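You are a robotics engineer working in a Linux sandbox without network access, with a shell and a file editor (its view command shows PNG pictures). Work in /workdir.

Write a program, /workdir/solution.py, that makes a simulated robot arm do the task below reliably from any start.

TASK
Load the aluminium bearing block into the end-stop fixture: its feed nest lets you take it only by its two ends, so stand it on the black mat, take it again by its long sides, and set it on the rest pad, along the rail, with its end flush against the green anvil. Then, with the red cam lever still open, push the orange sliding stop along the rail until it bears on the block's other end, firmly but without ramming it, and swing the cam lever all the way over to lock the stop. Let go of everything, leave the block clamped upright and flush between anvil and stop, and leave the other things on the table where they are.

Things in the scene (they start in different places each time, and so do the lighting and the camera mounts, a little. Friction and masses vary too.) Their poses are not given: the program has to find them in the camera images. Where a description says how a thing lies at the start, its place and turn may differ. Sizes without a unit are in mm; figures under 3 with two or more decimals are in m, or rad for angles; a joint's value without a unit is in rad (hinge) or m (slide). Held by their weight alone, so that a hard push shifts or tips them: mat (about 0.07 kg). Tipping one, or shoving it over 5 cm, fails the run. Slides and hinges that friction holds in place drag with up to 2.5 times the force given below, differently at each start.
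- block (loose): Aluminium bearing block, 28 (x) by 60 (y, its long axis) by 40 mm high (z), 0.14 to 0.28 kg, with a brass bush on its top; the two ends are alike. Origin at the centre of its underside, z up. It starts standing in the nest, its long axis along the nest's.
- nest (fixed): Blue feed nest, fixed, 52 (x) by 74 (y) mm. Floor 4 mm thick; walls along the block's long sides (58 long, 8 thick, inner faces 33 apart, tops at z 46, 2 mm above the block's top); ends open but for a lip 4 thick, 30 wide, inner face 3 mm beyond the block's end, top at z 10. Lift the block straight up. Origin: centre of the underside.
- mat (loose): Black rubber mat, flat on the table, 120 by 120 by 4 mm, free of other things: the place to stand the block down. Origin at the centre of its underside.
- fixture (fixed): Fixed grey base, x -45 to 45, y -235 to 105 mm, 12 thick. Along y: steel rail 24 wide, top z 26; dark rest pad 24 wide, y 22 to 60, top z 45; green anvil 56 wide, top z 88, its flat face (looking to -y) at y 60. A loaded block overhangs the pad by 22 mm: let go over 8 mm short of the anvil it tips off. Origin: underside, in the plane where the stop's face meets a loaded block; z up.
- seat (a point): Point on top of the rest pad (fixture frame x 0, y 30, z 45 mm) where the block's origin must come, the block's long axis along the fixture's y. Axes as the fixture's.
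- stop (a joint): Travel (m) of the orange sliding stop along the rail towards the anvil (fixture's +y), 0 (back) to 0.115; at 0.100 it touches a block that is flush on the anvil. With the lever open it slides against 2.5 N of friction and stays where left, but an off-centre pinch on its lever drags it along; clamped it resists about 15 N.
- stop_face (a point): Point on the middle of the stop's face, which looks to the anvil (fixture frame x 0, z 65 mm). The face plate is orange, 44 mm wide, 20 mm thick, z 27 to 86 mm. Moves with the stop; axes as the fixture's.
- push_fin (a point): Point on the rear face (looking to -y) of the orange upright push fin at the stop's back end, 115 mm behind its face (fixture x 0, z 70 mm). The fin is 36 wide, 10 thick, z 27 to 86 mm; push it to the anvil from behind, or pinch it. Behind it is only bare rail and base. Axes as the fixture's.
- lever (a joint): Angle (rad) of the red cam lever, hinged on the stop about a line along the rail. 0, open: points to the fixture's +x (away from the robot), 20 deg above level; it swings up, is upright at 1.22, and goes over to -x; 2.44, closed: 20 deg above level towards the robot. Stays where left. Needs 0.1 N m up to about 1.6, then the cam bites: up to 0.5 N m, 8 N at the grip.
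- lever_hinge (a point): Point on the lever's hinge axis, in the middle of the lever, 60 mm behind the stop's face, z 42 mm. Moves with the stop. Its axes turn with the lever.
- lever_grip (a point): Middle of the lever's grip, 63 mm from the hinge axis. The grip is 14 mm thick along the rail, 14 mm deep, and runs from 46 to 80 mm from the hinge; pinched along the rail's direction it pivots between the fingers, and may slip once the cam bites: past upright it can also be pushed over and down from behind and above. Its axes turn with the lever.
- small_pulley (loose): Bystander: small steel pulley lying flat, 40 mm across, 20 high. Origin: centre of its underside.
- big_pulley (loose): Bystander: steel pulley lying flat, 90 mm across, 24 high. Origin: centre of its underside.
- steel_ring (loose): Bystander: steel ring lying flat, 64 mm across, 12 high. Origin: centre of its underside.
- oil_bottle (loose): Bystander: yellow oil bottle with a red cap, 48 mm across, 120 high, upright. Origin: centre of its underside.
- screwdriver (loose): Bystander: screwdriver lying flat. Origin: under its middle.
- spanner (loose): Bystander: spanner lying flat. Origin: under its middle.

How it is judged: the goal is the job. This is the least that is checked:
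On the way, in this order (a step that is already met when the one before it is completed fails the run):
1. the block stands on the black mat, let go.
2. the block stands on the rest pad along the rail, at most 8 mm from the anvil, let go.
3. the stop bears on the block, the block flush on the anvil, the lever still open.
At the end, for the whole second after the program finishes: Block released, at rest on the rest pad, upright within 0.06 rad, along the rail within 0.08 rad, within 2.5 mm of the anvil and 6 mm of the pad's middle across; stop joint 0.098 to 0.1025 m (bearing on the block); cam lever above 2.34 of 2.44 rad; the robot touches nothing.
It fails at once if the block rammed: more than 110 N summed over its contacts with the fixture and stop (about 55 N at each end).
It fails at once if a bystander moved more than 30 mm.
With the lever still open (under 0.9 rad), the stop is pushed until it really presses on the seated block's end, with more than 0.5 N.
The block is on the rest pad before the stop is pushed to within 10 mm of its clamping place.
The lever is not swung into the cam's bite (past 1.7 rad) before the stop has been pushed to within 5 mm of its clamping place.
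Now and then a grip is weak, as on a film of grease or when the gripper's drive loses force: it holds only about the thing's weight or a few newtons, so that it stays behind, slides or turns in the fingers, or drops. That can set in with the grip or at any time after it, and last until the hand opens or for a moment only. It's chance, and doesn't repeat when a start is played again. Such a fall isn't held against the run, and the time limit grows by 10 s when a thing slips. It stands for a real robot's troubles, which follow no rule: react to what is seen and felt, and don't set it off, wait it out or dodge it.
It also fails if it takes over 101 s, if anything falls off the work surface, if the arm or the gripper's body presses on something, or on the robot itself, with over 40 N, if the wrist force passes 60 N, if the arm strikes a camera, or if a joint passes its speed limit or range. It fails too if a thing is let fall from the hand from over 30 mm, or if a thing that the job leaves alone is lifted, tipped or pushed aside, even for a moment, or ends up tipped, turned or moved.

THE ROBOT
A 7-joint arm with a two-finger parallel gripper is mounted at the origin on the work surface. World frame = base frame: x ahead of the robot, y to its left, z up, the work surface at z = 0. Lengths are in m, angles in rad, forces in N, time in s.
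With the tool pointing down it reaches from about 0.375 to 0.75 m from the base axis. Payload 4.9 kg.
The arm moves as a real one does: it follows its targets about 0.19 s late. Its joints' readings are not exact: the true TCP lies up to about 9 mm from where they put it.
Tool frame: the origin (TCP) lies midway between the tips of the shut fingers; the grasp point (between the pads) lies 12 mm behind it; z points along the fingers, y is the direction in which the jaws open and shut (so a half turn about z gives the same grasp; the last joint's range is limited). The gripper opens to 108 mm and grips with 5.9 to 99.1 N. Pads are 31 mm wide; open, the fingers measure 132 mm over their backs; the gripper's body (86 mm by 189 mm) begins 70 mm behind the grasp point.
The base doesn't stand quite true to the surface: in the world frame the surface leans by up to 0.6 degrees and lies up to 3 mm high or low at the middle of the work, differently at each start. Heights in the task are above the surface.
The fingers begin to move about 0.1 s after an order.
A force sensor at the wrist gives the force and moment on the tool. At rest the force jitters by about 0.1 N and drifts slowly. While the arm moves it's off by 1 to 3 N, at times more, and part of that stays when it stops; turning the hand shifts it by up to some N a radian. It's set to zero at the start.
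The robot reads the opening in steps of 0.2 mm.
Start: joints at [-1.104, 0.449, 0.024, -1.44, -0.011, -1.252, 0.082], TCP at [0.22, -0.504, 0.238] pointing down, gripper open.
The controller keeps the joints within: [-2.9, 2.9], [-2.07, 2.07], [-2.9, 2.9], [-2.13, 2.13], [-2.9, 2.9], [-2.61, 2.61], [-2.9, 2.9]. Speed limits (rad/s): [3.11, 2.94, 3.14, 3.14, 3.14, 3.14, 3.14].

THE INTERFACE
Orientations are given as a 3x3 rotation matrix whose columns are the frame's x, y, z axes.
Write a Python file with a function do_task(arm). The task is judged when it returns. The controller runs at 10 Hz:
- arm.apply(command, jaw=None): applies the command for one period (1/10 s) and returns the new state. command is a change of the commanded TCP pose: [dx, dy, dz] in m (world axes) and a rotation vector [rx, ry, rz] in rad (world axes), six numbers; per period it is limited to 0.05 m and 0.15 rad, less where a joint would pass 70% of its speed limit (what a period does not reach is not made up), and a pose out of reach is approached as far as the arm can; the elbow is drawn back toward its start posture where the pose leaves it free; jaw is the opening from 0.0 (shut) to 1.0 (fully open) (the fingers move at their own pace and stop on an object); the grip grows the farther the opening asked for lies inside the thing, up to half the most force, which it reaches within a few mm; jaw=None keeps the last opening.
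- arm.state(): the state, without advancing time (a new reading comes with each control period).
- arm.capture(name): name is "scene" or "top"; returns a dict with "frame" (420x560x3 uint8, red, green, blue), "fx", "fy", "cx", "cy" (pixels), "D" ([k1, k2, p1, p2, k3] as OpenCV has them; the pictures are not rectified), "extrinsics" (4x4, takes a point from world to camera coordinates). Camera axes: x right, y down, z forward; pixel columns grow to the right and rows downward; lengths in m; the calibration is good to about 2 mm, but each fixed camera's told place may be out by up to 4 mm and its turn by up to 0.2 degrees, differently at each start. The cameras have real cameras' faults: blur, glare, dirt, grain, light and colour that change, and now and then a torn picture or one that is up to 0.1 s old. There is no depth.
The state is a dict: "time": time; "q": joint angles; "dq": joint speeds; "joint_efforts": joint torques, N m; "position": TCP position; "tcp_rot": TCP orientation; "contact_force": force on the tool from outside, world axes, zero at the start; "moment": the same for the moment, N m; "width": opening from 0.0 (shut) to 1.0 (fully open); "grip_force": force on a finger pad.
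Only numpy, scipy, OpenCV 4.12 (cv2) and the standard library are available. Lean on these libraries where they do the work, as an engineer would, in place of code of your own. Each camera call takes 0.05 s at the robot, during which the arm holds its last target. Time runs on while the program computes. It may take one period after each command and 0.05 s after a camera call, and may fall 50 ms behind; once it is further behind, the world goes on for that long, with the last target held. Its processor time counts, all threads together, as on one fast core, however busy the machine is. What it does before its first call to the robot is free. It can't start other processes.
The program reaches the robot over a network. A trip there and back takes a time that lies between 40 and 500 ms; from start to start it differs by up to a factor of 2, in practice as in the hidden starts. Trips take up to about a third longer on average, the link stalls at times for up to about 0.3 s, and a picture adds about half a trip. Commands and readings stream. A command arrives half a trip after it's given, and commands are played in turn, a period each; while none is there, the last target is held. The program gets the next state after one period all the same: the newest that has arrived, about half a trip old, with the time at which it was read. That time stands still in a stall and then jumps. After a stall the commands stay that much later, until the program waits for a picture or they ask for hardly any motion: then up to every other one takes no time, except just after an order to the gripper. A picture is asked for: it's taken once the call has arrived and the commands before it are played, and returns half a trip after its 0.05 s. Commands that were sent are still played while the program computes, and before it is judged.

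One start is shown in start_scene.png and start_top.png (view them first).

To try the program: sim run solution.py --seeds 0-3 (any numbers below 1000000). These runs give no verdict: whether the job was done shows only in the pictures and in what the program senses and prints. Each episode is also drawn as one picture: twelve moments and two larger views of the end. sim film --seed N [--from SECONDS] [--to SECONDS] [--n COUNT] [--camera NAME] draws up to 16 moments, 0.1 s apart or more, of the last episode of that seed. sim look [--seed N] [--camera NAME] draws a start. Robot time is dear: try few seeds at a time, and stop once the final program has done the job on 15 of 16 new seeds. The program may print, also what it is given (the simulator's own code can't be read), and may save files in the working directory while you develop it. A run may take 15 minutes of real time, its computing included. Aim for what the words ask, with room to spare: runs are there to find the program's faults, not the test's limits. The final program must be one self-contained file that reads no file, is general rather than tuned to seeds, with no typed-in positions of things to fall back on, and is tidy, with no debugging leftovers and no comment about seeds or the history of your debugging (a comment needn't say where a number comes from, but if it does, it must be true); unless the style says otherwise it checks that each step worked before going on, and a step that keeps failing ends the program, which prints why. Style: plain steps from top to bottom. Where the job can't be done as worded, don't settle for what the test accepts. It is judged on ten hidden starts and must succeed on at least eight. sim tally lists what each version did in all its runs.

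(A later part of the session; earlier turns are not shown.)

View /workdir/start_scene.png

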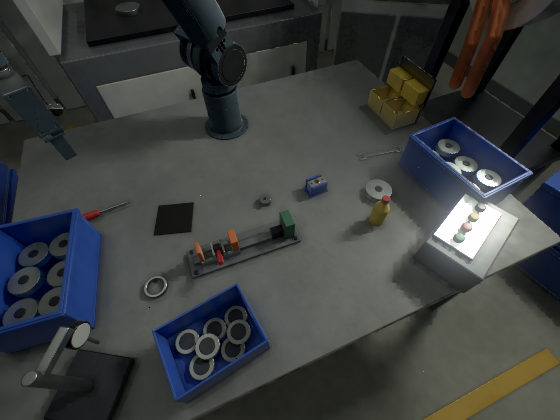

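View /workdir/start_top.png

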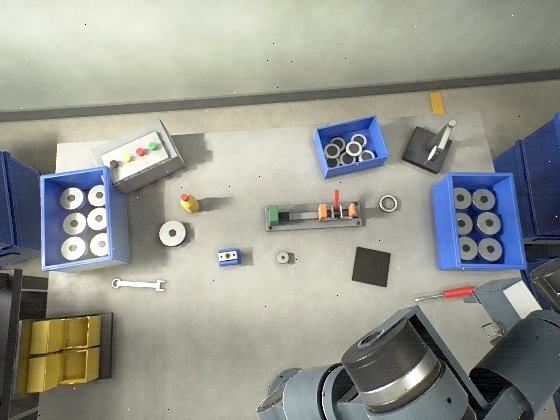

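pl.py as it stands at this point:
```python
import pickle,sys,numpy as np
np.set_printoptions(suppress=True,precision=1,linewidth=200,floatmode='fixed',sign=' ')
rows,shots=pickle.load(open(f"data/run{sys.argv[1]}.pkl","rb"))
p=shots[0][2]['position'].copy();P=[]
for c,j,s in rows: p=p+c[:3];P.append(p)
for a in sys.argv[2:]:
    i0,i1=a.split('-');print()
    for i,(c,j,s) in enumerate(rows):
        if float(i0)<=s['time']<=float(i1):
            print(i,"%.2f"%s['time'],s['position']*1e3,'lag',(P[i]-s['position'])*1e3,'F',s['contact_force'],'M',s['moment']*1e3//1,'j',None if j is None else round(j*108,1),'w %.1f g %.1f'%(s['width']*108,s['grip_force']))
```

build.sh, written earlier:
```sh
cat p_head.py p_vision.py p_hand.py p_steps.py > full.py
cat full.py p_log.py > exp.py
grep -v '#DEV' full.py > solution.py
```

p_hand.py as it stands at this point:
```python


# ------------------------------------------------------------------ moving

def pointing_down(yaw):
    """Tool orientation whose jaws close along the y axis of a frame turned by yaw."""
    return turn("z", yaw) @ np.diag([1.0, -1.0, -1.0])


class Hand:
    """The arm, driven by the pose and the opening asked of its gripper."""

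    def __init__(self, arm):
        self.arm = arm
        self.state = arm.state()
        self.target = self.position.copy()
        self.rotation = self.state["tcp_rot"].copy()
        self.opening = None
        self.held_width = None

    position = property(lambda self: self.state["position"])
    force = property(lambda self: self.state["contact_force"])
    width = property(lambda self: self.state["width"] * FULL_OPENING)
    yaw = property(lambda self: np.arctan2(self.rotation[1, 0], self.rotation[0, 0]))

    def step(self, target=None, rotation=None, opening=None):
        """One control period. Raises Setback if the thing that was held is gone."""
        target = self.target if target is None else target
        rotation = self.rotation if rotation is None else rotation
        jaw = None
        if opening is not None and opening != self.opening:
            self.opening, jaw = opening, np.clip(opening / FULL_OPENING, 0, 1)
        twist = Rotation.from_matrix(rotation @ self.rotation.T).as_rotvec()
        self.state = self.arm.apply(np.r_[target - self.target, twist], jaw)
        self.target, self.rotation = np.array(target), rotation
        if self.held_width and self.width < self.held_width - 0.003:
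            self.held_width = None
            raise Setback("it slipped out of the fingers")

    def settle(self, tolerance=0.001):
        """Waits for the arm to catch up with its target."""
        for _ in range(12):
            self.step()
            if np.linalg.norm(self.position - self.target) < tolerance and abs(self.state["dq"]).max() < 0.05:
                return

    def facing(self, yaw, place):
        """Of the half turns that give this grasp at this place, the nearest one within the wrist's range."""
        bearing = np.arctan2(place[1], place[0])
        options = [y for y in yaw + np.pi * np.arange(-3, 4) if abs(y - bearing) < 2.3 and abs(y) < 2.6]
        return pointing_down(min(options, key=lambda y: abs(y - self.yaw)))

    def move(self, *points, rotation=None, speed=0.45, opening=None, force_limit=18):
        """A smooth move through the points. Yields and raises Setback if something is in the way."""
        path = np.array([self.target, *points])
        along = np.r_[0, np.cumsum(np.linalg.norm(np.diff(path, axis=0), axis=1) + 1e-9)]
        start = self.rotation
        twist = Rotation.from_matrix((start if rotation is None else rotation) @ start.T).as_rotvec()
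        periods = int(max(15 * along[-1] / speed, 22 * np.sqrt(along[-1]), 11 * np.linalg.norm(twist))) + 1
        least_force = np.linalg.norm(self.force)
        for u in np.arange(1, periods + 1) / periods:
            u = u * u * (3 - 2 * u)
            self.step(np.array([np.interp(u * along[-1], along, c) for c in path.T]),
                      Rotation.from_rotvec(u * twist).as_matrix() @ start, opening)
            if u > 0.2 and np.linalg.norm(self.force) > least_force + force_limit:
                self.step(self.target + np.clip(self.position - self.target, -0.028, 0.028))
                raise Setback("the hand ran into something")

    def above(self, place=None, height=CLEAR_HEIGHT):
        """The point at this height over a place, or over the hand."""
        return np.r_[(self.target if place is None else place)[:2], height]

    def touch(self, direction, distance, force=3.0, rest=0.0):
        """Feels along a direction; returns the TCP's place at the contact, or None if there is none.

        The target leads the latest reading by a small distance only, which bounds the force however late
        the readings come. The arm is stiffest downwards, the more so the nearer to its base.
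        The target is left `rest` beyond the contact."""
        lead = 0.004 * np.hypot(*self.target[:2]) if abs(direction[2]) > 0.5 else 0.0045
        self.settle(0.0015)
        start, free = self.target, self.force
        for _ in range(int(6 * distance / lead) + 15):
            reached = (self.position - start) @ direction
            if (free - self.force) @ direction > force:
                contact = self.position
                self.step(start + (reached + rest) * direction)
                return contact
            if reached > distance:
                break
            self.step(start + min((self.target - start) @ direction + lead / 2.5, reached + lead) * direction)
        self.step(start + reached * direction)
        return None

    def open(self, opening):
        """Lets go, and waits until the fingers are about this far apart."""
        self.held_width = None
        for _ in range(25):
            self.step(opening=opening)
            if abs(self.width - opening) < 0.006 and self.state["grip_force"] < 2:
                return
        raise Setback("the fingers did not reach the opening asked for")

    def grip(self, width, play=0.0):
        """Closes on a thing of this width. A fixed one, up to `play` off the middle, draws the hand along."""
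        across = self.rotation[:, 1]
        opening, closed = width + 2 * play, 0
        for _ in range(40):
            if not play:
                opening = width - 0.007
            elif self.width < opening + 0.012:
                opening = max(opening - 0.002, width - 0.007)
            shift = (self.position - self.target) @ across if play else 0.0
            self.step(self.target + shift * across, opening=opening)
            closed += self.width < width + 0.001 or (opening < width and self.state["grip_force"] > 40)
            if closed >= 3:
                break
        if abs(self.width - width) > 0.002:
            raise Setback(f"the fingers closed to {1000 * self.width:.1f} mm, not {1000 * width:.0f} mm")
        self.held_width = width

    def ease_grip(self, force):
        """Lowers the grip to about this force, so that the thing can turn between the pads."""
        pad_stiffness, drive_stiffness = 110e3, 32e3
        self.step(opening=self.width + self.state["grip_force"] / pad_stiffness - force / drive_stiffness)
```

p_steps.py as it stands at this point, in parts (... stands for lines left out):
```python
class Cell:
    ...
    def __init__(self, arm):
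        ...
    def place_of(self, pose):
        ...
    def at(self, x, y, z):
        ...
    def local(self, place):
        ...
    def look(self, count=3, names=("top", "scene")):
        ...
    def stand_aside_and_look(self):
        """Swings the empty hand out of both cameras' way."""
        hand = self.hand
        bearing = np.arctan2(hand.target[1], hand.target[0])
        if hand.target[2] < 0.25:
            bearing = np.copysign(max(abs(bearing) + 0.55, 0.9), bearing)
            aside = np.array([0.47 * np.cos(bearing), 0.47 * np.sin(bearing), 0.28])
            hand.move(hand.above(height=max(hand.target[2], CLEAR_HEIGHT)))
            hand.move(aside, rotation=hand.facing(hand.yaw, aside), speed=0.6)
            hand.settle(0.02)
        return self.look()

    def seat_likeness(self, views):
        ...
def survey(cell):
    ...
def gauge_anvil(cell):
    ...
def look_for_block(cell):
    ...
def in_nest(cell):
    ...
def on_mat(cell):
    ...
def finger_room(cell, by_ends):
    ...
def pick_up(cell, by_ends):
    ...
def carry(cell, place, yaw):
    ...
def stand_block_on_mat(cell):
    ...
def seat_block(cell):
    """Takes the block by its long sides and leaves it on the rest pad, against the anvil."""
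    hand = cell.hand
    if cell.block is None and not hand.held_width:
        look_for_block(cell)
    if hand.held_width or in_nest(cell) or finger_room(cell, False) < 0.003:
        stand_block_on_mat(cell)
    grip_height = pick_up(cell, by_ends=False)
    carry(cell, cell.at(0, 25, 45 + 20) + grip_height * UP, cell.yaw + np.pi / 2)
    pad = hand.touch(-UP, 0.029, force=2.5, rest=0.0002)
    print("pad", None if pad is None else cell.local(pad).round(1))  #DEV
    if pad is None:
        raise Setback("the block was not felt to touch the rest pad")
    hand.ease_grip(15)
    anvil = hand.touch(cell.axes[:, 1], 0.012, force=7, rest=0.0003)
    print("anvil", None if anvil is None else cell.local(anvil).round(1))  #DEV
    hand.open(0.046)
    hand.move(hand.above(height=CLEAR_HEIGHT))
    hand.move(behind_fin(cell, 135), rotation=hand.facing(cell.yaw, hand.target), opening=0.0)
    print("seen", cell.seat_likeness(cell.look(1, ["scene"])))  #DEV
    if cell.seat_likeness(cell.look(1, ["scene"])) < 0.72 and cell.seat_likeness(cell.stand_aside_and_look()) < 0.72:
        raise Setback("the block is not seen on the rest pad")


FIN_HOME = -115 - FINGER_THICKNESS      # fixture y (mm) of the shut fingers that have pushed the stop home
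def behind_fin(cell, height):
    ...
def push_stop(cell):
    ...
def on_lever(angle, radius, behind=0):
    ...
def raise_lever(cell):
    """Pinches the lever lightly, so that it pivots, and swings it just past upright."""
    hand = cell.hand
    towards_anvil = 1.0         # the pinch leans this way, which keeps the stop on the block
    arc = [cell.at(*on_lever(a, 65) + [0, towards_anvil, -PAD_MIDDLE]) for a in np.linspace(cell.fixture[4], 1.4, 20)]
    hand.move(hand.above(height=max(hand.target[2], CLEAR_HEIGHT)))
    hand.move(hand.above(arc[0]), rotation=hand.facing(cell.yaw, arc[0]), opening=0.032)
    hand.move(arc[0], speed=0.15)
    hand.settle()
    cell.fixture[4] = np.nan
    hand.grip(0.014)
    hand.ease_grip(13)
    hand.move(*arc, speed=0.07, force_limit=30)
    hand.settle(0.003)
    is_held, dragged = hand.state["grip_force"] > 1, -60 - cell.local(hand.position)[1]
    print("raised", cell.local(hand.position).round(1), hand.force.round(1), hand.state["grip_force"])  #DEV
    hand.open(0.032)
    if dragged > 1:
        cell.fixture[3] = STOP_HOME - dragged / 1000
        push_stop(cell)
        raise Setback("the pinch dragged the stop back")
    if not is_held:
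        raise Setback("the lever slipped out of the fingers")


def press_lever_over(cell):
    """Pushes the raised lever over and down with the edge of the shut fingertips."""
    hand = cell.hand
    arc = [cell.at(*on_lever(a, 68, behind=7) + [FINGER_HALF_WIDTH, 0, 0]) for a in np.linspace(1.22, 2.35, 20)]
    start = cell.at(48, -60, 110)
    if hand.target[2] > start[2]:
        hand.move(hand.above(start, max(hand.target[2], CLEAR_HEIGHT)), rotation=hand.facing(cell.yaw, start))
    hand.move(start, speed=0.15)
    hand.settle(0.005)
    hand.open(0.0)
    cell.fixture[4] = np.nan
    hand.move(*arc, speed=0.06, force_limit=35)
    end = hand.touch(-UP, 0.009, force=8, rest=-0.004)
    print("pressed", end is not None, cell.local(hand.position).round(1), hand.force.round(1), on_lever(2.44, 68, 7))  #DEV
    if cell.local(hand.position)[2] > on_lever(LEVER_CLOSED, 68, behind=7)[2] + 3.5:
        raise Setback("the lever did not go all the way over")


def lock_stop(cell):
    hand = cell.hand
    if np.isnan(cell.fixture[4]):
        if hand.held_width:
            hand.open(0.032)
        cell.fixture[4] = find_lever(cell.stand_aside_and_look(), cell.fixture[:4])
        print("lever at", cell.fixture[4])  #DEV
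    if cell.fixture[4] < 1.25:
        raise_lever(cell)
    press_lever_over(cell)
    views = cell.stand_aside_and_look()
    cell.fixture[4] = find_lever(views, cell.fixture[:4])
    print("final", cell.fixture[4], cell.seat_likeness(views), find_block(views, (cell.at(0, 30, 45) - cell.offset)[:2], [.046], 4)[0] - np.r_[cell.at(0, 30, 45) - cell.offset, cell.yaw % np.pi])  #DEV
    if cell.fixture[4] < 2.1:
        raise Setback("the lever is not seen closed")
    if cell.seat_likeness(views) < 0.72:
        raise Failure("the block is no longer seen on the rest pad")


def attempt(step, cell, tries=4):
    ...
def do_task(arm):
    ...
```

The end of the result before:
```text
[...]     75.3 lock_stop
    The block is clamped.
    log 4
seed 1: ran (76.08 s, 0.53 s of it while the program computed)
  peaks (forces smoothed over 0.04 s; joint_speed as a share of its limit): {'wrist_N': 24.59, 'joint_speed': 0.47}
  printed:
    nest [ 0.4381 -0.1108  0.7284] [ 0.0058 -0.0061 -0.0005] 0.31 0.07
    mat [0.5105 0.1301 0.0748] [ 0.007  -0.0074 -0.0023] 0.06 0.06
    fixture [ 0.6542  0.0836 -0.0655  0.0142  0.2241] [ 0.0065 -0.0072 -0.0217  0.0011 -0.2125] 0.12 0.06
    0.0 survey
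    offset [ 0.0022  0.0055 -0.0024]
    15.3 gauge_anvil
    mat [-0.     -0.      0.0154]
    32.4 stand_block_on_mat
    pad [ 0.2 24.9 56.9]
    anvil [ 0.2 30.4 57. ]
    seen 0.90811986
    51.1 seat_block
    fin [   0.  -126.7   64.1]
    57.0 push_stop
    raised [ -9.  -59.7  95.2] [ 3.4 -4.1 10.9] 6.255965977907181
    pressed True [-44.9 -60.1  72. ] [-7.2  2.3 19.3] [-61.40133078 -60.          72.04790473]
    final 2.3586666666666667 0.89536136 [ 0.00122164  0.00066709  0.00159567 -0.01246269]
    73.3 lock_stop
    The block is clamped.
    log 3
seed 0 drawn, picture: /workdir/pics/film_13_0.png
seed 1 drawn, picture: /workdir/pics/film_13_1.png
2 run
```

```bash
cd /workdir; python3 pl.py 4 57-73 | cut -c1-150 | awk 'NR%2==0 || NR>110'; python3 pl.py 3 60-70 | cut -c1-150| awk 'NR%2==0'
```

View /workdir/pics/film_13_0.png

```text
549 57.07 [579.6 -26.3  67.0] lag [-0.9 -3.8 33.6] F [-0.7  0.3 -0.6] M [20.0 -6.0  9.0] j None w 0.4 g 0.0
551 57.25 [578.7 -29.0  82.1] lag [-0.1 -1.2 47.8] F [-0.8 -0.2 -1.2] M [  7.0  22.0   7.0] j None w 0.4 g 0.0
553 57.47 [579.8 -29.8 115.3] lag [  2.4   3.3  19.7] F [-0.1 -0.3  0.4] M [13.0 28.0 -6.0] j 32.0 w 0.4 g 0.0
555 57.67 [580.6 -29.6 132.7] lag [ 23.7  24.9   2.3] F [-2.0 -0.8  0.3] M [-37.0  62.0  13.0] j None w 5.0 g 0.0
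557 57.84 [590.5 -20.1 135.7] lag [40.4 41.7 -0.7] F [-1.4 -1.4  0.5] M [-45.0  76.0   7.0] j None w 26.7 g 0.0
559 58.06 [ 615.9    6.2  135.1] lag [27.8 28.2 -0.1] F [-0.5 -1.0  0.7] M [ 23.0  14.0   7.0] j None w 31.9 g 0.0
561 58.26 [ 636.4   27.7  134.1] lag [  7.3   6.7 -12.7] F [-0.5  1.3  0.7] M [ 88.0 -29.0   4.0] j None w 31.9 g 0.0
563 58.47 [ 642.8   33.8  129.4] lag [  0.9   0.6 -36.2] F [-0.8  0.0  1.1] M [ 43.0  15.0   5.0] j None w 31.9 g 0.0
565 58.67 [ 644.0   34.0  108.9] lag [ -0.3   0.4 -38.9] F [-0.6  0.2  0.4] M [ 16.0  20.0   6.0] j None w 31.9 g 0.0
567 58.87 [ 643.5   34.1   82.1] lag [  0.2   0.3 -15.9] F [-0.2  0.3 -0.4] M [ 24.0  16.0   8.0] j None w 31.9 g 0.0
569 59.04 [ 643.3   34.1   69.2] lag [ 0.4  0.3 -3.0] F [-0.8  0.1  0.1] M [17.0 23.0 -4.0] j None w 31.9 g 0.0
571 59.27 [ 644.1   33.9   67.3] lag [-0.4  0.5 -1.1] F [-0.8 -0.1  0.4] M [ 22.0  16.0   9.0] j None w 31.9 g 0.0
573 59.46 [ 644.0   34.1   66.8] lag [-0.2  0.3 -0.6] F [-0.7  0.1  0.0] M [ 28.0  21.0   1.0] j None w 31.9 g 0.0
575 59.67 [ 643.7   34.2   66.4] lag [ 0.0  0.2 -0.2] F [-0.7  0.1  0.4] M [ 27.0  15.0   6.0] j None w 31.9 g 0.0
577 59.87 [ 643.5   34.2   66.2] lag [ 0.2  0.2  0.0] F [-0.5 -0.5  0.3] M [-400.0   32.0   20.0] j None w 15.5 g 1.7
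579 60.06 [ 643.4   33.4   66.2] lag [ 0.3  1.0 -0.0] F [-1.8 -3.5  0.6] M [-628.0  234.0  236.0] j None w 13.9 g 49.5
581 60.26 [ 643.4   33.5   66.2] lag [ 0.3  0.9 -0.0] F [-2.9 -4.9  1.1] M [-922.0  483.0  300.0] j 13.9 w 13.9 g 49.5
583 60.47 [ 643.5   33.5   66.2] lag [-1.3  1.1  2.5] F [-2.8 -4.2  0.7] M [-868.0  384.0  175.0] j None w 14.1 g 17.1
585 60.66 [ 643.4   33.6   66.4] lag [-6.1  1.7  8.6] F [ 0.2 -6.0 -5.3] M [-1188.0  -221.0   176.0] j None w 14.1 g 11.0
587 60.87 [ 640.7   34.0   69.9] lag [-11.5   2.5  12.9] F [ 1.6 -6.1 -7.1] M [-1244.0  -510.0   190.0] j None w 14.1 g 10.6
589 61.07 [ 634.4   34.8   76.9] lag [-16.1   3.2  13.1] F [ 0.3 -6.6 -8.2] M [-1278.0  -460.0   165.0] j None w 14.1 g 10.2
591 61.25 [ 625.8   36.0   84.0] lag [-20.1   3.7  11.0] F [ 1.5 -6.3 -7.7] M [-1242.0  -576.0   121.0] j None w 14.1 g 9.7
593 61.46 [ 614.0   37.7   90.7] lag [-20.5   3.8   6.3] F [ 1.5 -7.0 -7.7] M [-1279.0  -696.0    82.0] j None w 14.1 g 9.2
595 61.65 [ 602.5   39.3   94.7] lag [-18.8   3.5   2.3] F [ 2.8 -7.2 -7.3] M [-1324.0  -894.0    60.0] j None w 14.1 g 9.2
597 61.84 [ 592.2   40.8   96.4] lag [-14.0   2.8  -0.0] F [ 4.3 -7.4 -5.9] M [-1367.0 -1098.0    63.0] j None w 14.1 g 9.2
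599 62.07 [ 584.0   42.0   96.4] lag [-6.5  1.8 -0.3] F [ 4.5 -7.2 -4.8] M [-1382.0 -1233.0    61.0] j None w 14.1 g 9.4
601 62.27 [ 580.3   42.5   96.1] lag [-2.9  1.2  0.1] F [ 4.5 -7.2 -4.3] M [-1408.0 -1260.0    71.0] j None w 14.1 g 9.5
603 62.47 [ 579.7   42.6   96.1] lag [-2.3  1.2  0.1] F [ 4.6 -7.3 -3.1] M [-1394.0 -1308.0    65.0] j None w 14.1 g 9.6
605 62.67 [ 579.7   42.6   96.1] lag [-2.3  1.2  0.1] F [ 4.8 -7.4 -4.5] M [-1403.0 -1376.0    77.0] j None w 14.1 g 9.5
607 62.87 [ 578.3   44.1   95.8] lag [-0.8 -0.3  0.4] F [-0.7  0.0  0.1] M [20.0 36.0 -5.0] j None w 24.4 g 0.0
609 63.05 [ 577.8   44.5   96.0] lag [ 2.9 -1.3  1.0] F [-0.9  0.2  0.6] M [ 28.0  22.0   8.0] j None w 31.9 g 0.0
611 63.27 [ 577.5   43.9   96.3] lag [23.1 -3.8  6.2] F [-0.9  0.1 -0.2] M [  7.0  53.0   2.0] j None w 31.9 g 0.0
613 63.47 [ 585.8   42.7   99.7] lag [38.8 -6.4  9.3] F [-1.7  1.0  0.2] M [ 28.0  71.0  10.0] j None w 31.9 g 0.0
615 63.66 [ 605.3   39.7  104.2] lag [31.0 -5.2  8.0] F [-0.4  0.2 -0.5] M [ 13.0  24.0  10.0] j None w 31.9 g 0.0
617 63.87 [ 626.9   36.1  109.5] lag [ 9.3 -1.6  2.7] F [-0.2 -0.2 -1.0] M [ 21.0 -29.0  13.0] j None w 31.9 g 0.0
619 64.07 [ 634.7   34.5  111.5] lag [ 1.6 -0.0  0.7] F [-0.8 -0.0  0.2] M [ 15.0   8.0   8.0] j None w 31.9 g 0.0
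621 64.26 [ 636.0   34.5  112.6] lag [ 0.3 -0.0 -0.4] F [-1.1 -0.1  0.2] M [ 24.0  27.0   4.0] j 0.0 w 31.9 g 0.0
623 64.47 [ 636.2   34.4  112.5] lag [ 0.1  0.1 -0.3] F [-0.8 -0.2  0.2] M [ 21.0  28.0  10.0] j None w 31.5 g 0.0
625 64.67 [ 636.3   34.3  112.4] lag [-0.0  0.1 -0.2] F [-1.0 -0.1  0.3] M [ 20.0  33.0   2.0] j None w 9.0 g 0.0
627 64.87 [ 636.3   34.3  112.4] lag [-0.5  0.2 -0.2] F [-0.8 -0.1  0.4] M [ 26.0  26.0   2.0] j None w 0.4 g 0.0
629 65.06 [ 636.3   34.3  112.4] lag [-3.8  0.7 -0.1] F [-0.9  0.1  0.0] M [ 21.0  28.0  10.0] j None w 0.4 g 0.0
631 65.28 [ 634.9   34.2  111.6] lag [-8.5  1.6  0.6] F [-0.6 -0.5 -0.0] M [  8.0  14.0  12.0] j None w 0.4 g 0.0
633 65.47 [ 631.2   34.6  112.0] lag [-13.1   2.4   0.2] F [-0.4  0.3  0.0] M [19.0  7.0 -1.0] j None w 0.4 g 0.0
635 65.57 [ 628.3   35.2  112.3] lag [-20.1   3.2   0.2] F [-0.5 -0.1  0.7] M [ 29.0   6.0   2.0] j None w 0.4 g 0.0
637 65.88 [ 616.2   37.1  112.5] lag [-19.1   2.9  -0.3] F [-0.3 -0.2  0.5] M [ 17.0  29.0   3.0] j None w 0.4 g 0.0
639 66.05 [ 609.2   38.1  112.4] lag [-23.5   3.4  -2.5] F [ 0.0 -0.5 -0.0] M [16.0  7.0 -1.0] j None w 0.4 g 0.0
641 66.27 [ 598.8   39.6  112.4] lag [-24.0   3.5  -6.6] F [ 2.9 -1.4 -1.6] M [-216.0 -912.0   21.0] j None w 0.4 g 1.7
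643 66.47 [ 587.1   41.3  110.3] lag [-21.8   3.2 -10.1] F [ 3.7 -0.6  0.2] M [-191.0 -951.0   26.0] j None w 0.4 g 2.0
645 66.67 [ 576.7   42.7  106.7] lag [-19.1   2.8 -12.8] F [ 4.6 -1.3  4.6] M [ -226.0 -1103.0    25.0] j None w 0.4 g 3.4
647 66.87 [ 567.3   44.1  101.7] lag [-15.4   2.3 -13.9] F [ 4.1 -0.5  7.9] M [-184.0 -918.0   15.0] j None w 0.4 g 4.3
649 67.07 [ 559.2   45.2   95.5] lag [-11.0   1.7 -12.7] F [ 3.0 -0.9  9.2] M [-107.0 -601.0   13.0] j None w 0.4 g 4.6
651 67.25 [ 553.5   46.0   89.9] lag [-7.1  1.1 -9.8] F [ 2.2 -0.4  9.9] M [ -56.0 -444.0   14.0] j None w 0.4 g 4.5
653 67.45 [ 549.7   46.6   85.3] lag [-3.5  0.6 -5.6] F [ 2.4 -0.6  8.4] M [-106.0 -548.0   13.0] j None w 0.4 g 4.3
655 67.67 [ 547.6   46.9   82.5] lag [-1.4  0.2 -2.8] F [ 2.6 -0.9  7.7] M [-126.0 -574.0    9.0] j None w 0.4 g 4.1
657 67.85 [ 547.1   47.0   81.7] lag [-0.9  0.2 -2.0] F [ 2.6 -0.6  7.7] M [-119.0 -549.0   13.0] j None w 0.4 g 4.0
658 67.96 [ 547.0   47.0   81.6] lag [-0.9  0.2 -1.9] F [ 2.4 -1.0  8.0] M [-111.0 -550.0   22.0] j None w 0.4 g 4.1
659 68.08 [ 547.0   47.0   81.6] lag [-0.8  0.2 -1.9] F [ 2.5 -0.6  8.1] M [-115.0 -570.0   15.0] j None w 0.4 g 4.2
660 68.17 [ 547.0   47.0   81.5] lag [-0.8  0.2 -1.9] F [ 2.5 -0.4  8.1] M [ -97.0 -610.0    6.0] j None w 0.4 g 4.2
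661 68.27 [ 547.0   47.0   81.5] lag [-0.8  0.2 -1.8] F [ 2.8 -0.8  8.3] M [ -92.0 -632.0   12.0] j None w 0.4 g 4.3
662 68.37 [ 546.9   47.0   81.5] lag [-0.7  0.2 -1.8] F [ 3.0 -0.7  7.2] M [-100.0 -671.0   14.0] j None w 0.4 g 3.9
663 68.47 [ 546.9   47.0   81.4] lag [-0.7  0.2 -1.7] F [ 3.1 -0.4  7.7] M [ -76.0 -702.0    6.0] j None w 0.4 g 4.1
664 68.57 [ 546.9   47.0   81.4] lag [-0.7  0.2 -1.7] F [ 3.4 -0.6  7.9] M [ -94.0 -745.0    9.0] j None w 0.4 g 4.2
665 68.67 [ 546.8   47.0   81.4] lag [-0.6  0.2 -2.2] F [ 3.2 -0.7  8.0] M [ -74.0 -769.0    5.0] j None w 0.4 g 4.2
666 68.74 [ 546.8   47.0   81.3] lag [-0.6  0.2 -2.2] F [ 3.7 -0.4  7.8] M [ -64.0 -803.0    6.0] j None w 0.4 g 4.3
667 68.84 [ 546.8   47.0   81.3] lag [-0.6  0.2 -2.1] F [ 3.1 -0.3  7.6] M [ -67.0 -726.0   11.0] j None w 0.4 g 4.1
668 68.97 [ 546.7   47.0   81.0] lag [-0.5  0.2 -1.9] F [ 2.4 -0.2  8.4] M [ -37.0 -572.0    9.0] j None w 0.4 g 4.3
669 69.06 [ 546.6   47.0   80.9] lag [-0.4  0.1 -2.1] F [ 2.3 -0.1  8.1] M [ -38.0 -549.0   11.0] j None w 0.4 g 4.2
670 69.17 [ 546.6   47.0   80.8] lag [-0.4  0.1 -2.1] F [ 2.2 -0.4  8.6] M [ -28.0 -512.0    6.0] j None w 0.4 g 4.4
671 69.24 [ 546.5   47.0   80.7] lag [-0.3  0.1 -2.1] F [ 1.9 -0.3  8.1] M [ -26.0 -470.0    5.0] j None w 0.4 g 4.1
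672 69.34 [ 546.5   47.0   80.6] lag [-0.3  0.1 -2.0] F [ 1.5 -0.2  8.4] M [ -22.0 -367.0    8.0] j None w 0.4 g 4.1
673 69.47 [ 546.4   47.1   80.4] lag [-0.2  0.1 -2.0] F [ 1.3 -0.1  8.4] M [  -7.0 -290.0    8.0] j None w 0.4 g 4.0
674 69.57 [ 546.3   47.1   80.3] lag [-0.1  0.1 -2.1] F [ 0.9 -0.1  8.9] M [  12.0 -241.0    0.0] j None w 0.4 g 4.3
675 69.67 [ 546.3   47.1   80.3] lag [-0.1  0.1 -2.1] F [ 0.7  0.1  8.7] M [  -1.0 -193.0    6.0] j None w 0.4 g 4.1
676 69.77 [ 546.2   47.1   80.1] lag [-0.1  0.1 -2.1] F [ 0.7  0.0  9.5] M [  28.0 -112.0    4.0] j None w 0.4 g 4.4
677 69.86 [ 546.2   47.1   80.0] lag [-0.0  0.1 -2.1] F [ 0.4 -0.2  9.4] M [ 36.0 -54.0   4.0] j None w 0.4 g 4.3
678 69.96 [ 546.2   47.1   79.9] lag [ 0.0  0.1 -2.1] F [ 0.1  0.0  9.0] M [ 29.0  10.0   2.0] j None w 0.4 g 4.1
679 70.07 [ 546.1   47.1   79.8] lag [ 0.1  0.1 -2.1] F [-0.3  0.1  9.8] M [ 46.0  87.0  14.0] j None w 0.4 g 4.5
680 70.17 [ 546.1   47.1   79.7] lag [ 0.1  0.1 -2.1] F [-0.3  0.2  9.7] M [  46.0  146.0    9.0] j None w 0.4 g 4.3
681 70.27 [ 546.0   47.1   79.6] lag [ 0.2  0.1 -2.1] F [-0.6 -0.1 10.2] M [  64.0  186.0    3.0] j None w 0.4 g 4.4
682 70.37 [ 546.0   47.1   79.5] lag [ 0.2  0.1 -2.1] F [-1.0  0.1 10.2] M [  78.0  239.0    6.0] j None w 0.4 g 4.4
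683 70.47 [ 545.9   47.1   79.4] lag [ 0.3  0.0 -2.1] F [-1.1  0.4  9.9] M [  68.0  272.0    5.0] j None w 0.4 g 4.2
684 70.54 [ 545.9   47.1   79.3] lag [ 0.3  0.0 -2.1] F [-1.2  0.2 10.4] M [101.0 305.0  -7.0] j None w 0.4 g 4.5
685 70.66 [ 545.8   47.1   79.2] lag [ 0.4  0.0 -2.1] F [-1.6  0.5 10.2] M [101.0 348.0  -5.0] j None w 0.4 g 4.3
686 70.75 [ 545.8   47.1   79.1] lag [ 0.4  0.0 -2.1] F [-1.4  0.1  9.7] M [100.0 355.0  -6.0] j None w 0.4 g 4.1
687 70.87 [ 545.7   47.2   78.9] lag [ 0.5  0.0 -2.0] F [-1.6  0.4 10.9] M [116.0 446.0  -7.0] j None w 0.4 g 4.5
688 70.96 [ 545.6   47.2   78.8] lag [ 0.6  0.0 -2.1] F [-1.9  0.2 10.5] M [125.0 460.0  -1.0] j None w 0.4 g 4.3
689 71.06 [ 545.6   47.2   78.7] lag [ 0.6  0.0 -2.1] F [-2.0  0.3 10.0] M [133.0 493.0  -5.0] j None w 0.4 g 4.1
690 71.16 [ 545.5   47.2   78.6] lag [ 0.7 -0.0 -2.0] F [-2.3  0.7 11.1] M [151.0 566.0  -1.0] j None w 0.4 g 4.6
691 71.27 [ 545.4   47.2   78.4] lag [ 0.8  0.0 -2.0] F [-2.5  0.5 10.9] M [162.0 599.0  -7.0] j None w 0.4 g 4.5
692 71.37 [ 545.4   47.2   78.3] lag [ 0.8 -0.0 -2.0] F [-2.9  0.6 10.7] M [156.0 633.0  -7.0] j None w 0.4 g 4.4
693 71.46 [ 545.3   47.2   78.2] lag [ 0.8 -0.0 -2.1] F [-2.5  0.5 10.1] M [ 148.0  604.0    1.0] j None w 0.4 g 4.1
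694 71.56 [ 545.3   47.2   78.0] lag [ 0.9 -0.0 -2.0] F [-3.1  0.8 11.4] M [191.0 734.0  -9.0] j None w 0.4 g 4.6
695 71.67 [ 545.2   47.2   77.9] lag [ 1.0 -0.0 -2.0] F [-3.2  0.7 11.3] M [199.0 776.0  -9.0] j None w 0.4 g 4.5
696 71.78 [ 545.1   47.2   77.7] lag [ 1.1 -0.0 -2.0] F [-3.2  0.7 11.2] M [ 211.0  807.0    1.0] j None w 0.4 g 4.4
697 71.87 [ 545.1   47.2   77.6] lag [ 1.1 -0.1 -2.1] F [-3.5  0.4 10.9] M [212.0 851.0  -6.0] j None w 0.4 g 4.3
698 71.97 [ 545.0   47.2   77.5] lag [ 1.2 -0.1 -2.0] F [-3.6  0.6 10.7] M [211.0 862.0  -3.0] j None w 0.4 g 4.2
699 72.04 [ 545.0   47.2   77.3] lag [ 1.2 -0.1 -2.1] F [-3.8  0.6 12.0] M [235.0 937.0 -11.0] j None w 0.4 g 4.6
700 72.17 [ 544.9   47.2   77.1] lag [ 1.3 -0.1 -2.0] F [-3.8  1.0 11.0] M [232.0 904.0  -9.0] j None w 0.4 g 4.2
701 72.27 [ 544.8   47.2   77.0] lag [ 1.4 -0.1 -2.0] F [-4.2  0.8 12.0] M [ 264.0 1042.0   -4.0] j None w 0.4 g 4.6
702 72.37 [ 544.7   47.3   76.8] lag [ 1.5 -0.1 -2.0] F [-4.3  0.7 11.5] M [ 265.0 1038.0   -2.0] j None w 0.4 g 4.5
703 72.47 [ 544.7   47.3   76.7] lag [ 1.5 -0.1 -2.0] F [-4.5  0.9 11.6] M [ 271.0 1115.0   -8.0] j None w 0.4 g 4.4
704 72.57 [ 544.6   47.3   76.5] lag [ 1.6 -0.1  0.3] F [-4.9  1.3 11.8] M [ 295.0 1152.0  -17.0] j None w 0.4 g 4.4
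705 72.66 [ 544.6   47.3   76.3] lag [ 1.6 -0.1  4.8] F [-5.0  1.1 11.6] M [ 282.0 1160.0  -14.0] j None w 0.4 g 4.4
706 72.77 [ 544.5   47.3   76.3] lag [ 1.7 -0.1 15.6] F [-3.9  1.2 11.1] M [294.0 954.0 -21.0] j None w 0.4 g 4.3
707 72.87 [ 544.4   47.2   77.2] lag [ 1.8 -0.1 28.7] F [-0.6 -0.1 -0.4] M [ 16.0   8.0   5.0] j None w 0.4 g 0.0
708 72.96 [ 544.3   47.3   81.4] lag [ 1.9 -0.1 38.5] F [-1.0 -0.4 -1.5] M [ 21.0  29.0   4.0] j None w 0.4 g 0.0
581 60.08 [ 713.1   22.5   57.0] lag [-0.0  0.0 -0.2] F [ 0.0  0.5  0.2] M [32.0 -7.0  7.0] j None w 31.5 g 0.0
583 60.28 [ 713.0   21.3   56.9] lag [ 0.1  1.3 -0.1] F [ 0.5 -1.5 -0.4] M [-361.0 -115.0  204.0] j None w 13.9 g 49.5
585 60.49 [ 713.0   21.3   56.9] lag [ 0.1  1.2 -0.0] F [ 0.9 -4.7  1.9] M [-986.0 -171.0  281.0] j None w 13.9 g 49.4
587 60.69 [ 713.0   21.3   56.9] lag [-0.2  1.2  0.6] F [ 1.2 -5.0  1.7] M [-1131.0  -237.0   306.0] j None w 13.9 g 49.4
589 60.89 [ 713.0   21.4   56.9] lag [-2.9  1.3  5.3] F [ 1.4 -4.8  1.0] M [-1103.0  -325.0   143.0] j None w 14.1 g 10.4
591 61.09 [ 712.7   21.5   57.5] lag [-8.3  1.7 12.4] F [ 4.6 -5.5 -4.2] M [-1252.0 -1191.0   201.0] j None w 14.1 g 10.2
593 61.29 [ 710.0   21.7   62.7] lag [-14.4   2.2  15.7] F [ 6.0 -5.9 -3.7] M [-1232.0 -1523.0   232.0] j None w 14.1 g 9.6
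595 61.49 [ 704.2   22.2   71.1] lag [-20.0   2.6  14.7] F [ 7.2 -5.6 -1.4] M [-1214.0 -1693.0   161.0] j None w 14.1 g 8.7
597 61.69 [ 695.8   22.9   79.7] lag [-24.4   2.8  10.9] F [ 7.8 -5.8  1.7] M [-1189.0 -1789.0   102.0] j None w 14.1 g 8.0
599 61.89 [ 684.8   23.9   87.0] lag [-25.5   2.8   5.4] F [ 8.3 -4.5  6.0] M [-1153.0 -1820.0    61.0] j None w 14.1 g 7.4
601 62.08 [ 673.6   24.8   91.5] lag [-23.7   2.6   0.8] F [ 6.9 -5.0  8.6] M [-1101.0 -1658.0    28.0] j None w 14.1 g 7.0
603 62.28 [ 661.2   25.7   93.6] lag [-16.8   2.1  -1.9] F [ 5.4 -4.2 10.0] M [-1043.0 -1314.0    -6.0] j None w 14.1 g 6.6
605 62.49 [ 651.7   26.5   93.4] lag [-7.9  1.3 -1.8] F [ 4.0 -4.2  9.9] M [-988.0 -983.0   -7.0] j None w 14.1 g 6.3
607 62.69 [ 646.9   26.9   92.9] lag [-3.2  1.0 -1.3] F [ 3.4 -4.3 10.5] M [-970.0 -800.0  -17.0] j None w 14.1 g 6.3
609 62.89 [ 646.0   27.0   92.7] lag [-2.2  0.9 -1.1] F [ 3.1 -4.1 11.2] M [-948.0 -751.0  -15.0] j 32.0 w 14.1 g 6.3
611 63.09 [ 644.1   28.3   91.6] lag [-0.4 -0.4 -0.0] F [ 0.3  0.1  0.2] M [ 23.0   6.0   2.0] j None w 24.1 g 0.0
613 63.29 [ 643.8   28.6   91.6] lag [ 3.2 -1.0  0.9] F [ 0.5  0.2  0.2] M [25.0 -5.0  9.0] j None w 31.9 g 0.0
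615 63.49 [ 645.2   28.3   92.2] lag [21.9 -2.6  5.7] F [-0.9  0.2  0.0] M [ 28.0  53.0   3.0] j None w 31.9 g 0.0
617 63.69 [ 660.6   26.9   96.5] lag [30.7 -3.5  7.9] F [-0.3  0.8  0.7] M [ 31.0  13.0  10.0] j None w 31.9 g 0.0
619 63.89 [ 683.1   24.8  102.0] lag [19.9 -2.4  5.7] F [ 0.6  0.3  0.4] M [ 11.0 -42.0   9.0] j None w 31.9 g 0.0
621 64.09 [ 698.6   23.2  105.3] lag [ 4.4 -0.8  2.3] F [ 0.8  0.4  0.5] M [ 18.0 -62.0   3.0] j None w 31.9 g 0.0
623 64.28 [ 702.1   22.5  107.2] lag [ 0.9 -0.1  0.4] F [ 0.1  0.2  0.7] M [ 22.0 -16.0   2.0] j None w 31.9 g 0.0
625 64.49 [ 702.9   22.4  108.0] lag [ 0.2 -0.1 -0.4] F [ 0.1  0.4  0.4] M [ 13.0 -18.0   2.0] j None w 31.9 g 0.0
627 64.69 [ 702.9   22.3  107.7] lag [ 0.1 -0.0 -0.1] F [ 0.1  0.4  0.6] M [ 22.0 -15.0 -10.0] j None w 12.2 g 0.0
629 64.88 [ 703.0   22.3  107.7] lag [-0.4  0.1 -0.1] F [ 0.3  0.3  0.5] M [ 17.0 -13.0   1.0] j None w 0.4 g 0.0
631 65.09 [ 702.9   22.3  107.6] lag [-3.7  0.3 -0.0] F [ 0.3  0.2  0.9] M [ 20.0 -34.0   7.0] j None w 0.4 g 0.0
633 65.28 [ 700.6   22.1  106.7] lag [-7.5  1.0  1.0] F [ 0.5  0.4  0.3] M [ 20.0 -20.0   0.0] j None w 0.4 g 0.0
635 65.48 [ 695.9   22.4  107.5] lag [-11.2   1.3   0.1] F [ 0.0  0.7  0.0] M [ 25.0 -21.0   7.0] j None w 0.4 g 0.0
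637 65.68 [ 688.6   23.3  107.7] lag [-13.9   1.2   0.2] F [ 0.8  1.2  0.5] M [ 28.0 -20.0   5.0] j None w 0.4 g 0.0
639 65.88 [ 680.2   24.1  108.1] lag [-16.7   1.3  -0.5] F [ 3.0  0.0  1.6] M [ -24.0 -532.0   17.0] j None w 0.4 g 1.2
641 66.09 [ 669.0   25.0  108.4] lag [-16.9   1.3  -3.0] F [ 2.6 -0.1  3.8] M [  -7.0 -525.0   13.0] j None w 0.4 g 1.4
643 66.28 [ 658.2   25.8  106.8] lag [-17.0   1.3  -5.6] F [ 1.9  1.5  3.9] M [  22.0 -371.0    5.0] j None w 0.4 g 1.4
645 66.49 [ 646.6   26.7  103.7] lag [-15.1   1.1  -8.0] F [ 3.5  0.1  8.1] M [  57.0 -551.0    8.0] j None w 0.4 g 2.9
647 66.69 [ 636.6   27.5   99.1] lag [-12.8   0.9  -9.8] F [  2.7   0.6  10.6] M [ 105.0 -440.0   -2.0] j None w 0.4 g 3.9
649 66.89 [ 627.8   28.2   93.2] lag [ -9.7   0.7 -10.0] F [  2.2   0.7  11.5] M [ 155.0 -173.0   -2.0] j None w 0.4 g 4.4
651 67.09 [ 620.8   28.7   86.8] lag [-6.4  0.4 -8.5] F [  0.9   1.0  11.3] M [179.0 -17.0   2.0] j None w 0.4 g 4.4
653 67.29 [ 616.0   29.1   81.1] lag [-3.4  0.2 -5.7] F [ 0.7  1.3  9.9] M [181.0   0.0  -7.0] j None w 0.4 g 4.1
655 67.48 [ 613.4   29.3   77.6] lag [-1.1 -0.0 -2.5] F [ 1.3  1.2  8.6] M [166.0 -98.0 -10.0] j None w 0.4 g 3.8
657 67.69 [ 612.5   29.3   76.3] lag [-0.2 -0.1 -1.2] F [ 1.4  1.0  8.0] M [ 146.0 -142.0   -2.0] j None w 0.4 g 3.7
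659 67.89 [ 612.5   29.3   76.1] lag [-0.1 -0.1 -2.4] F [ 1.3  0.9  8.5] M [ 152.0 -114.0   -8.0] j None w 0.4 g 3.8
661 68.09 [ 612.3   29.4   75.7] lag [ 0.0 -0.1 -2.1] F [ 0.5  1.1  9.3] M [187.0 165.0  -6.0] j None w 0.4 g 3.9
663 68.28 [ 612.1   29.4   75.2] lag [ 0.3 -0.1 -2.3] F [-0.2  1.4  9.0] M [204.0 269.0  -5.0] j None w 0.4 g 3.7
665 68.49 [ 611.8   29.4   74.7] lag [ 0.5 -0.1 -2.1] F [-1.2  1.6 10.0] M [239.0 518.0  -7.0] j None w 0.4 g 4.1
667 68.69 [ 611.6   29.4   74.2] lag [ 0.8 -0.1 -2.2] F [-1.9  1.3  9.9] M [250.0 654.0  -9.0] j None w 0.4 g 3.9
669 68.88 [ 611.3   29.4   73.7] lag [ 1.0 -0.1 -2.2] F [-3.1  1.4 11.4] M [296.0 854.0 -14.0] j None w 0.4 g 4.3
671 69.08 [ 611.1   29.4   73.1] lag [ 1.3 -0.2 -2.2] F [-3.6  1.4 11.3] M [ 323.0 1033.0  -15.0] j None w 0.4 g 4.3
673 69.29 [ 610.8   29.4   72.5] lag [ 1.5 -0.2 -2.1] F [-4.2  1.5 10.8] M [ 321.0 1134.0  -24.0] j None w 0.4 g 3.9
675 69.48 [ 610.6   29.4   72.0] lag [ 1.7 -0.2 -2.2] F [-5.0  1.8 11.8] M [ 339.0 1335.0  -25.0] j None w 0.4 g 4.2
677 69.69 [ 610.5   29.4   71.3] lag [ 1.9 -0.2 -2.1] F [-5.2  1.8 12.0] M [ 351.0 1417.0  -13.0] j None w 0.4 g 4.3
679 69.88 [ 610.5   29.4   70.7] lag [ 1.8 -0.1 -2.2] F [-5.3  1.7 11.0] M [ 324.0 1386.0  -27.0] j None w 0.4 g 4.0
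```

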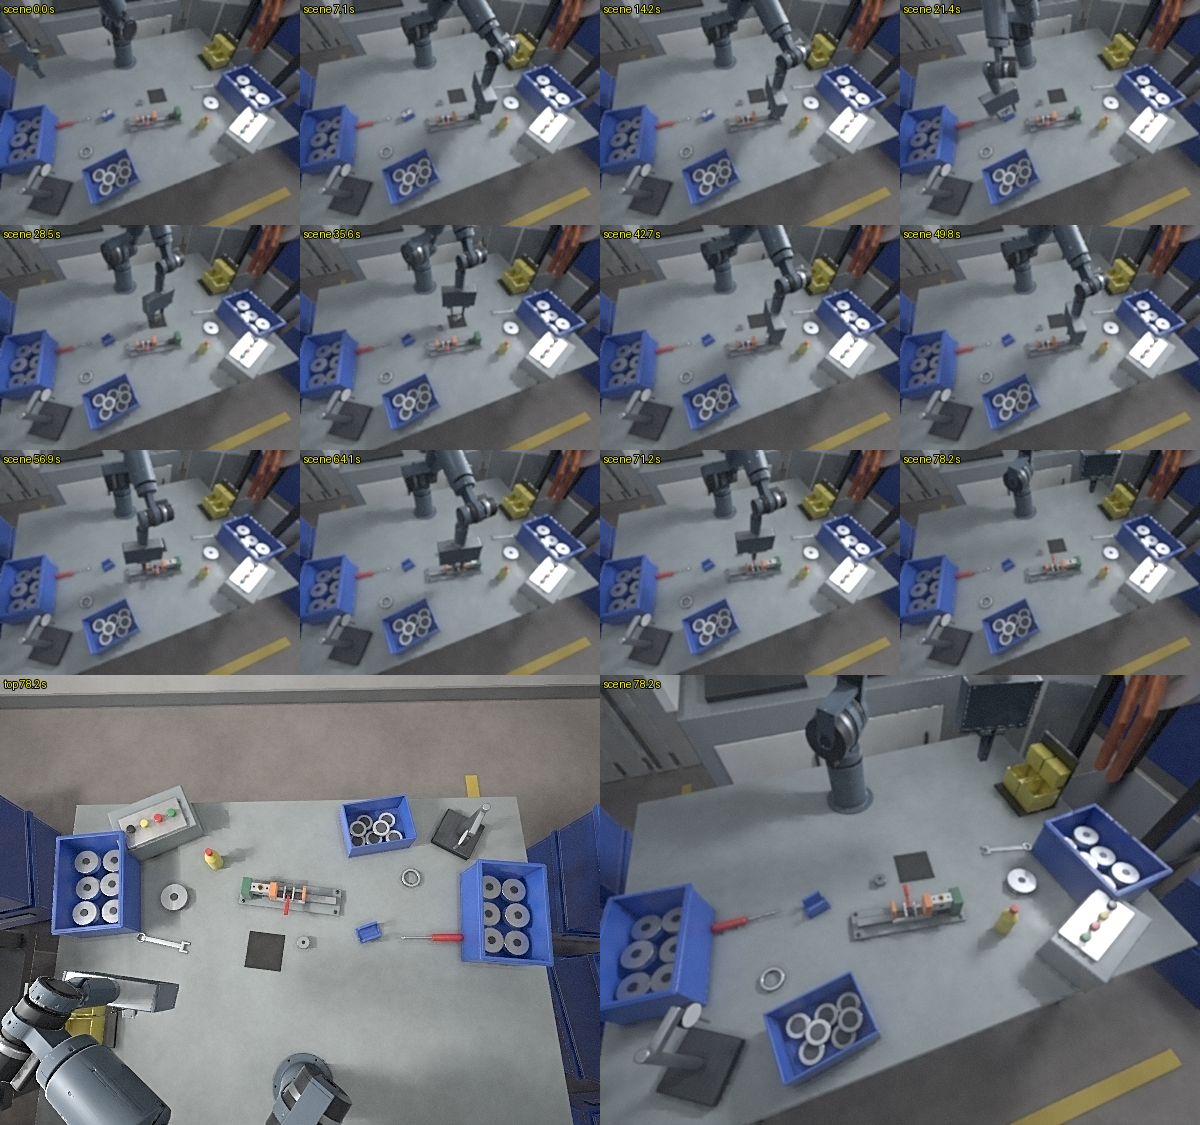

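```bash
cd /workdir; python3 - <<'E'
s=open('p_hand.py').read()
s=s.replace("force=3.0, rest=0.0):","force=3.0, rest=0.0, give=0.0):")
s=s.replace('''        The target is left `rest` beyond the contact."""
        lead = 0.004 * np.hypot(*self.target[:2]) if abs(direction[2]) > 0.5 else 0.0045
        self.settle(0.0015)
''','''        `give` is how far it is already deflected by a load. The target is left `rest` beyond the contact."""
        lead = give + (0.0042 * np.hypot(*self.target[:2]) if abs(direction[2]) > 0.5 else 0.0045)
        self.settle(give + 0.0015)
''').replace("+ lead / 2.5, reached","+ (lead - give) / 2.5, reached")
open('p_hand.py','w').write(s)
s=open('p_steps.py').read()
s=s.replace("ease_grip(13)","ease_grip(16)")
s=s.replace("end = hand.touch(-UP, 0.009, force=8, rest=-0.004)","end = hand.touch(arc_end_direction, 0.010, force=7, rest=-0.004, give=0.0018)".replace("arc_end_direction","onward"))
s=s.replace('''    hand.move(*arc, speed=0.06, force_limit=35)
''','''    hand.move(*arc, speed=0.07, force_limit=35)
    onward = (arc[-1] - arc[-2]) / np.linalg.norm(arc[-1] - arc[-2])
''')
s=s.replace('''    views = cell.stand_aside_and_look()
    cell.fixture[4] = find_lever(views, cell.fixture[:4])
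''','''    hand.move(hand.above(height=0.1), cell.at(-120, -60, 170))
    hand.settle(0.02)
    views = cell.look(1, ["scene"])
    print("quick", find_lever(views, cell.fixture[:4]), cell.seat_likeness(views))  #DEV
    if find_lever(views, cell.fixture[:4]) < 2.1 or cell.seat_likeness(views) < 0.72:
        views = cell.stand_aside_and_look()
    cell.fixture[4] = find_lever(views, cell.fixture[:4])
''')
s=s.replace('''    print("seen", cell.seat_likeness(cell.look(1, ["scene"])))  #DEV
    if cell.seat_likeness(cell.look(1, ["scene"])) < 0.72 and''','''    hand.settle(0.02)
    glance = cell.look(1, ["scene"])
    print("seen", cell.seat_likeness(glance))  #DEV
    if cell.seat_likeness(glance) < 0.72 and''')
s="\n".join(l for l in s.split("\n") if 'print("final"' not in l)
open('p_steps.py','w').write(s)
E
sh build.sh; sim run exp.py --seeds 2-7 | grep -v -e '^    \(nest\|mat\|fixture\) \[ *0\.[0-9]* .*\] \[' -e drawn -e printed -e survey
```

```text
seed 2: ran (71.0 s, 0.38 s of it while the program computed)
  peaks (forces smoothed over 0.04 s; joint_speed as a share of its limit): {'wrist_N': 20.0, 'joint_speed': 0.55}
    offset [-0.003   0.0053 -0.0004]
    16.8 gauge_anvil
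    mat [ 0.0001 -0.0002  0.0183]
    32.6 stand_block_on_mat
    pad [ 0.3 24.7 59.1]
    anvil [-0.1 29.9 59.7]
    seen 0.9025455
    51.3 seat_block
    fin [  -0.  -126.7   64.9]
    55.8 push_stop
    raised [ -9.1 -59.9  93.8] [ 7.2 -5.  -5.5] 12.433515340089798
    pressed True [-47.2 -60.   70.9] [ 2.8  2.7 19. ] [-61.40133078 -60.          72.04790473]
    quick 2.44 0.9044428
    69.3 lock_stop
    The block is clamped.
    log 7
seed 3: ran (72.46 s, 0.35 s of it while the program computed)
  peaks (forces smoothed over 0.04 s; joint_speed as a share of its limit): {'wrist_N': 24.11, 'joint_speed': 0.54}
    offset [-0.0013  0.0083 -0.0022]
    16.1 gauge_anvil
    mat [ 0.0001 -0.0002  0.0176]
    33.0 stand_block_on_mat
    pad [ 0.1 24.7 60.2]
    anvil [-0.4 29.9 60.5]
    seen 0.9518251
    51.7 seat_block
    fin [  -0.7 -126.6   64.6]
    56.9 push_stop
    raised [ -8.7 -59.8  96. ] [ 4.  -4.6 10.3] 11.952633708715439
    pressed True [-46.8 -60.2  70.7] [ 5.7  0.9 19.3] [-61.40133078 -60.          72.04790473]
    quick 2.44 0.94737154
    70.8 lock_stop
    The block is clamped.
    log 5
seed 4: ran (75.3 s, 0.34 s of it while the program computed)
  peaks (forces smoothed over 0.04 s; joint_speed as a share of its limit): {'wrist_N': 25.15, 'joint_speed': 0.49}
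    offset [0.0038 0.0066 0.0009]
    16.9 gauge_anvil
    mat [ 0.0001 -0.0002  0.0154]
    33.0 stand_block_on_mat
    pad [ 0.  24.8 57.2]
    anvil [ 0.1 30.1 57.2]
    seen 0.94882953
    52.3 seat_block
    fin [  -0.8 -126.8   63.8]
    59.8 push_stop
    raised [ -9.4 -59.6  92.8] [  7.6  -5.2 -10. ] 11.553473621606827
    pressed True [-45.8 -60.2  72.1] [ 5.2  0.7 18.4] [-61.40133078 -60.          72.04790473]
    quick 2.44 0.9445762
    73.6 lock_stop
    The block is clamped.
    log 6
seed 5: ran (87.06 s, 1.1 s of it while the program computed)
  peaks (forces smoothed over 0.04 s; joint_speed as a share of its limit): {'wrist_N': 22.74, 'joint_speed': 0.6}
    offset [ 0.0014  0.0076 -0.0002]
    18.0 gauge_anvil
    25.0 s, stand_block_on_mat: it slipped out of the fingers
    found [ 4.343e-01 -2.085e-01  2.100e-03  2.798e+00] 0.9510728120803833 [-132.5 -353.     2.1]
    mat [ 0.     -0.0001  0.018 ]
    46.1 stand_block_on_mat
    pad [ 0.  24.9 57.9]
    anvil [-0.3 29.9 58. ]
    seen 0.8768917
    66.4 seat_block
    fin [   0.  -126.8   64.5]
    71.2 push_stop
    raised [-10.  -59.8  93.5] [  6.9  -6.6 -12.9] 12.066575288772583
    pressed True [-47.4 -59.7  70.9] [ 0.5  1.3 18. ] [-61.40133078 -60.          72.04790473]
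    quick 2.44 0.8893277
    85.3 lock_stop
    The block is clamped.
    log 8
seed 6: ran (85.33 s, 1.18 s of it while the program computed)
  peaks (forces smoothed over 0.04 s; joint_speed as a share of its limit): {'wrist_N': 21.36, 'joint_speed': 0.46}
    offset [0.0029 0.0063 0.0012]
    15.7 gauge_anvil
    mat [ 0.     -0.0002  0.0163]
    34.0 stand_block_on_mat
    40.9 s, seat_block: it slipped out of the fingers
    found [ 0.4044 -0.2964  0.0066  0.1733] 0.9278051853179932 [-161.4 -178.7    6.6]
    pad [ 0.1 24.7 59.9]
    anvil [-0.  30.4 60. ]
    seen 0.9233932
    63.6 seat_block
    fin [  -0.4 -127.    64.5]
    69.5 push_stop
    raised [ -8.8 -59.7  94.6] [ 4.  -6.1  3.8] 11.281690299510956
    pressed True [-46.4 -60.7  71.8] [ 3.3  4.9 17.1] [-61.40133078 -60.          72.04790473]
    quick 2.44 0.92467576
    83.6 lock_stop
    The block is clamped.
    log 10
seed 7: ran (75.97 s, 0.38 s of it while the program computed)
  peaks (forces smoothed over 0.04 s; joint_speed as a share of its limit): {'wrist_N': 26.8, 'joint_speed': 0.46}
    offset [0.002  0.0061 0.0014]
    16.8 gauge_anvil
    mat [-0.     -0.0001  0.0124]
    35.3 stand_block_on_mat
    pad [ 0.1 24.9 62.2]
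    anvil [ 0.2 30.4 62.2]
    seen 0.90657026
    55.6 seat_block
    fin [  -0.  -126.7   64.4]
    60.1 push_stop
    raised [ -8.9 -59.8  95.2] [ 4.3 -5.6  8. ] 13.301468342542648
    pressed True [-46.8 -60.1  70.4] [ 5.5  1.8 19. ] [-61.40133078 -60.          72.04790473]
    quick 2.44 0.91651577
    74.2 lock_stop
    The block is clamped.
    log 9
6 run
```

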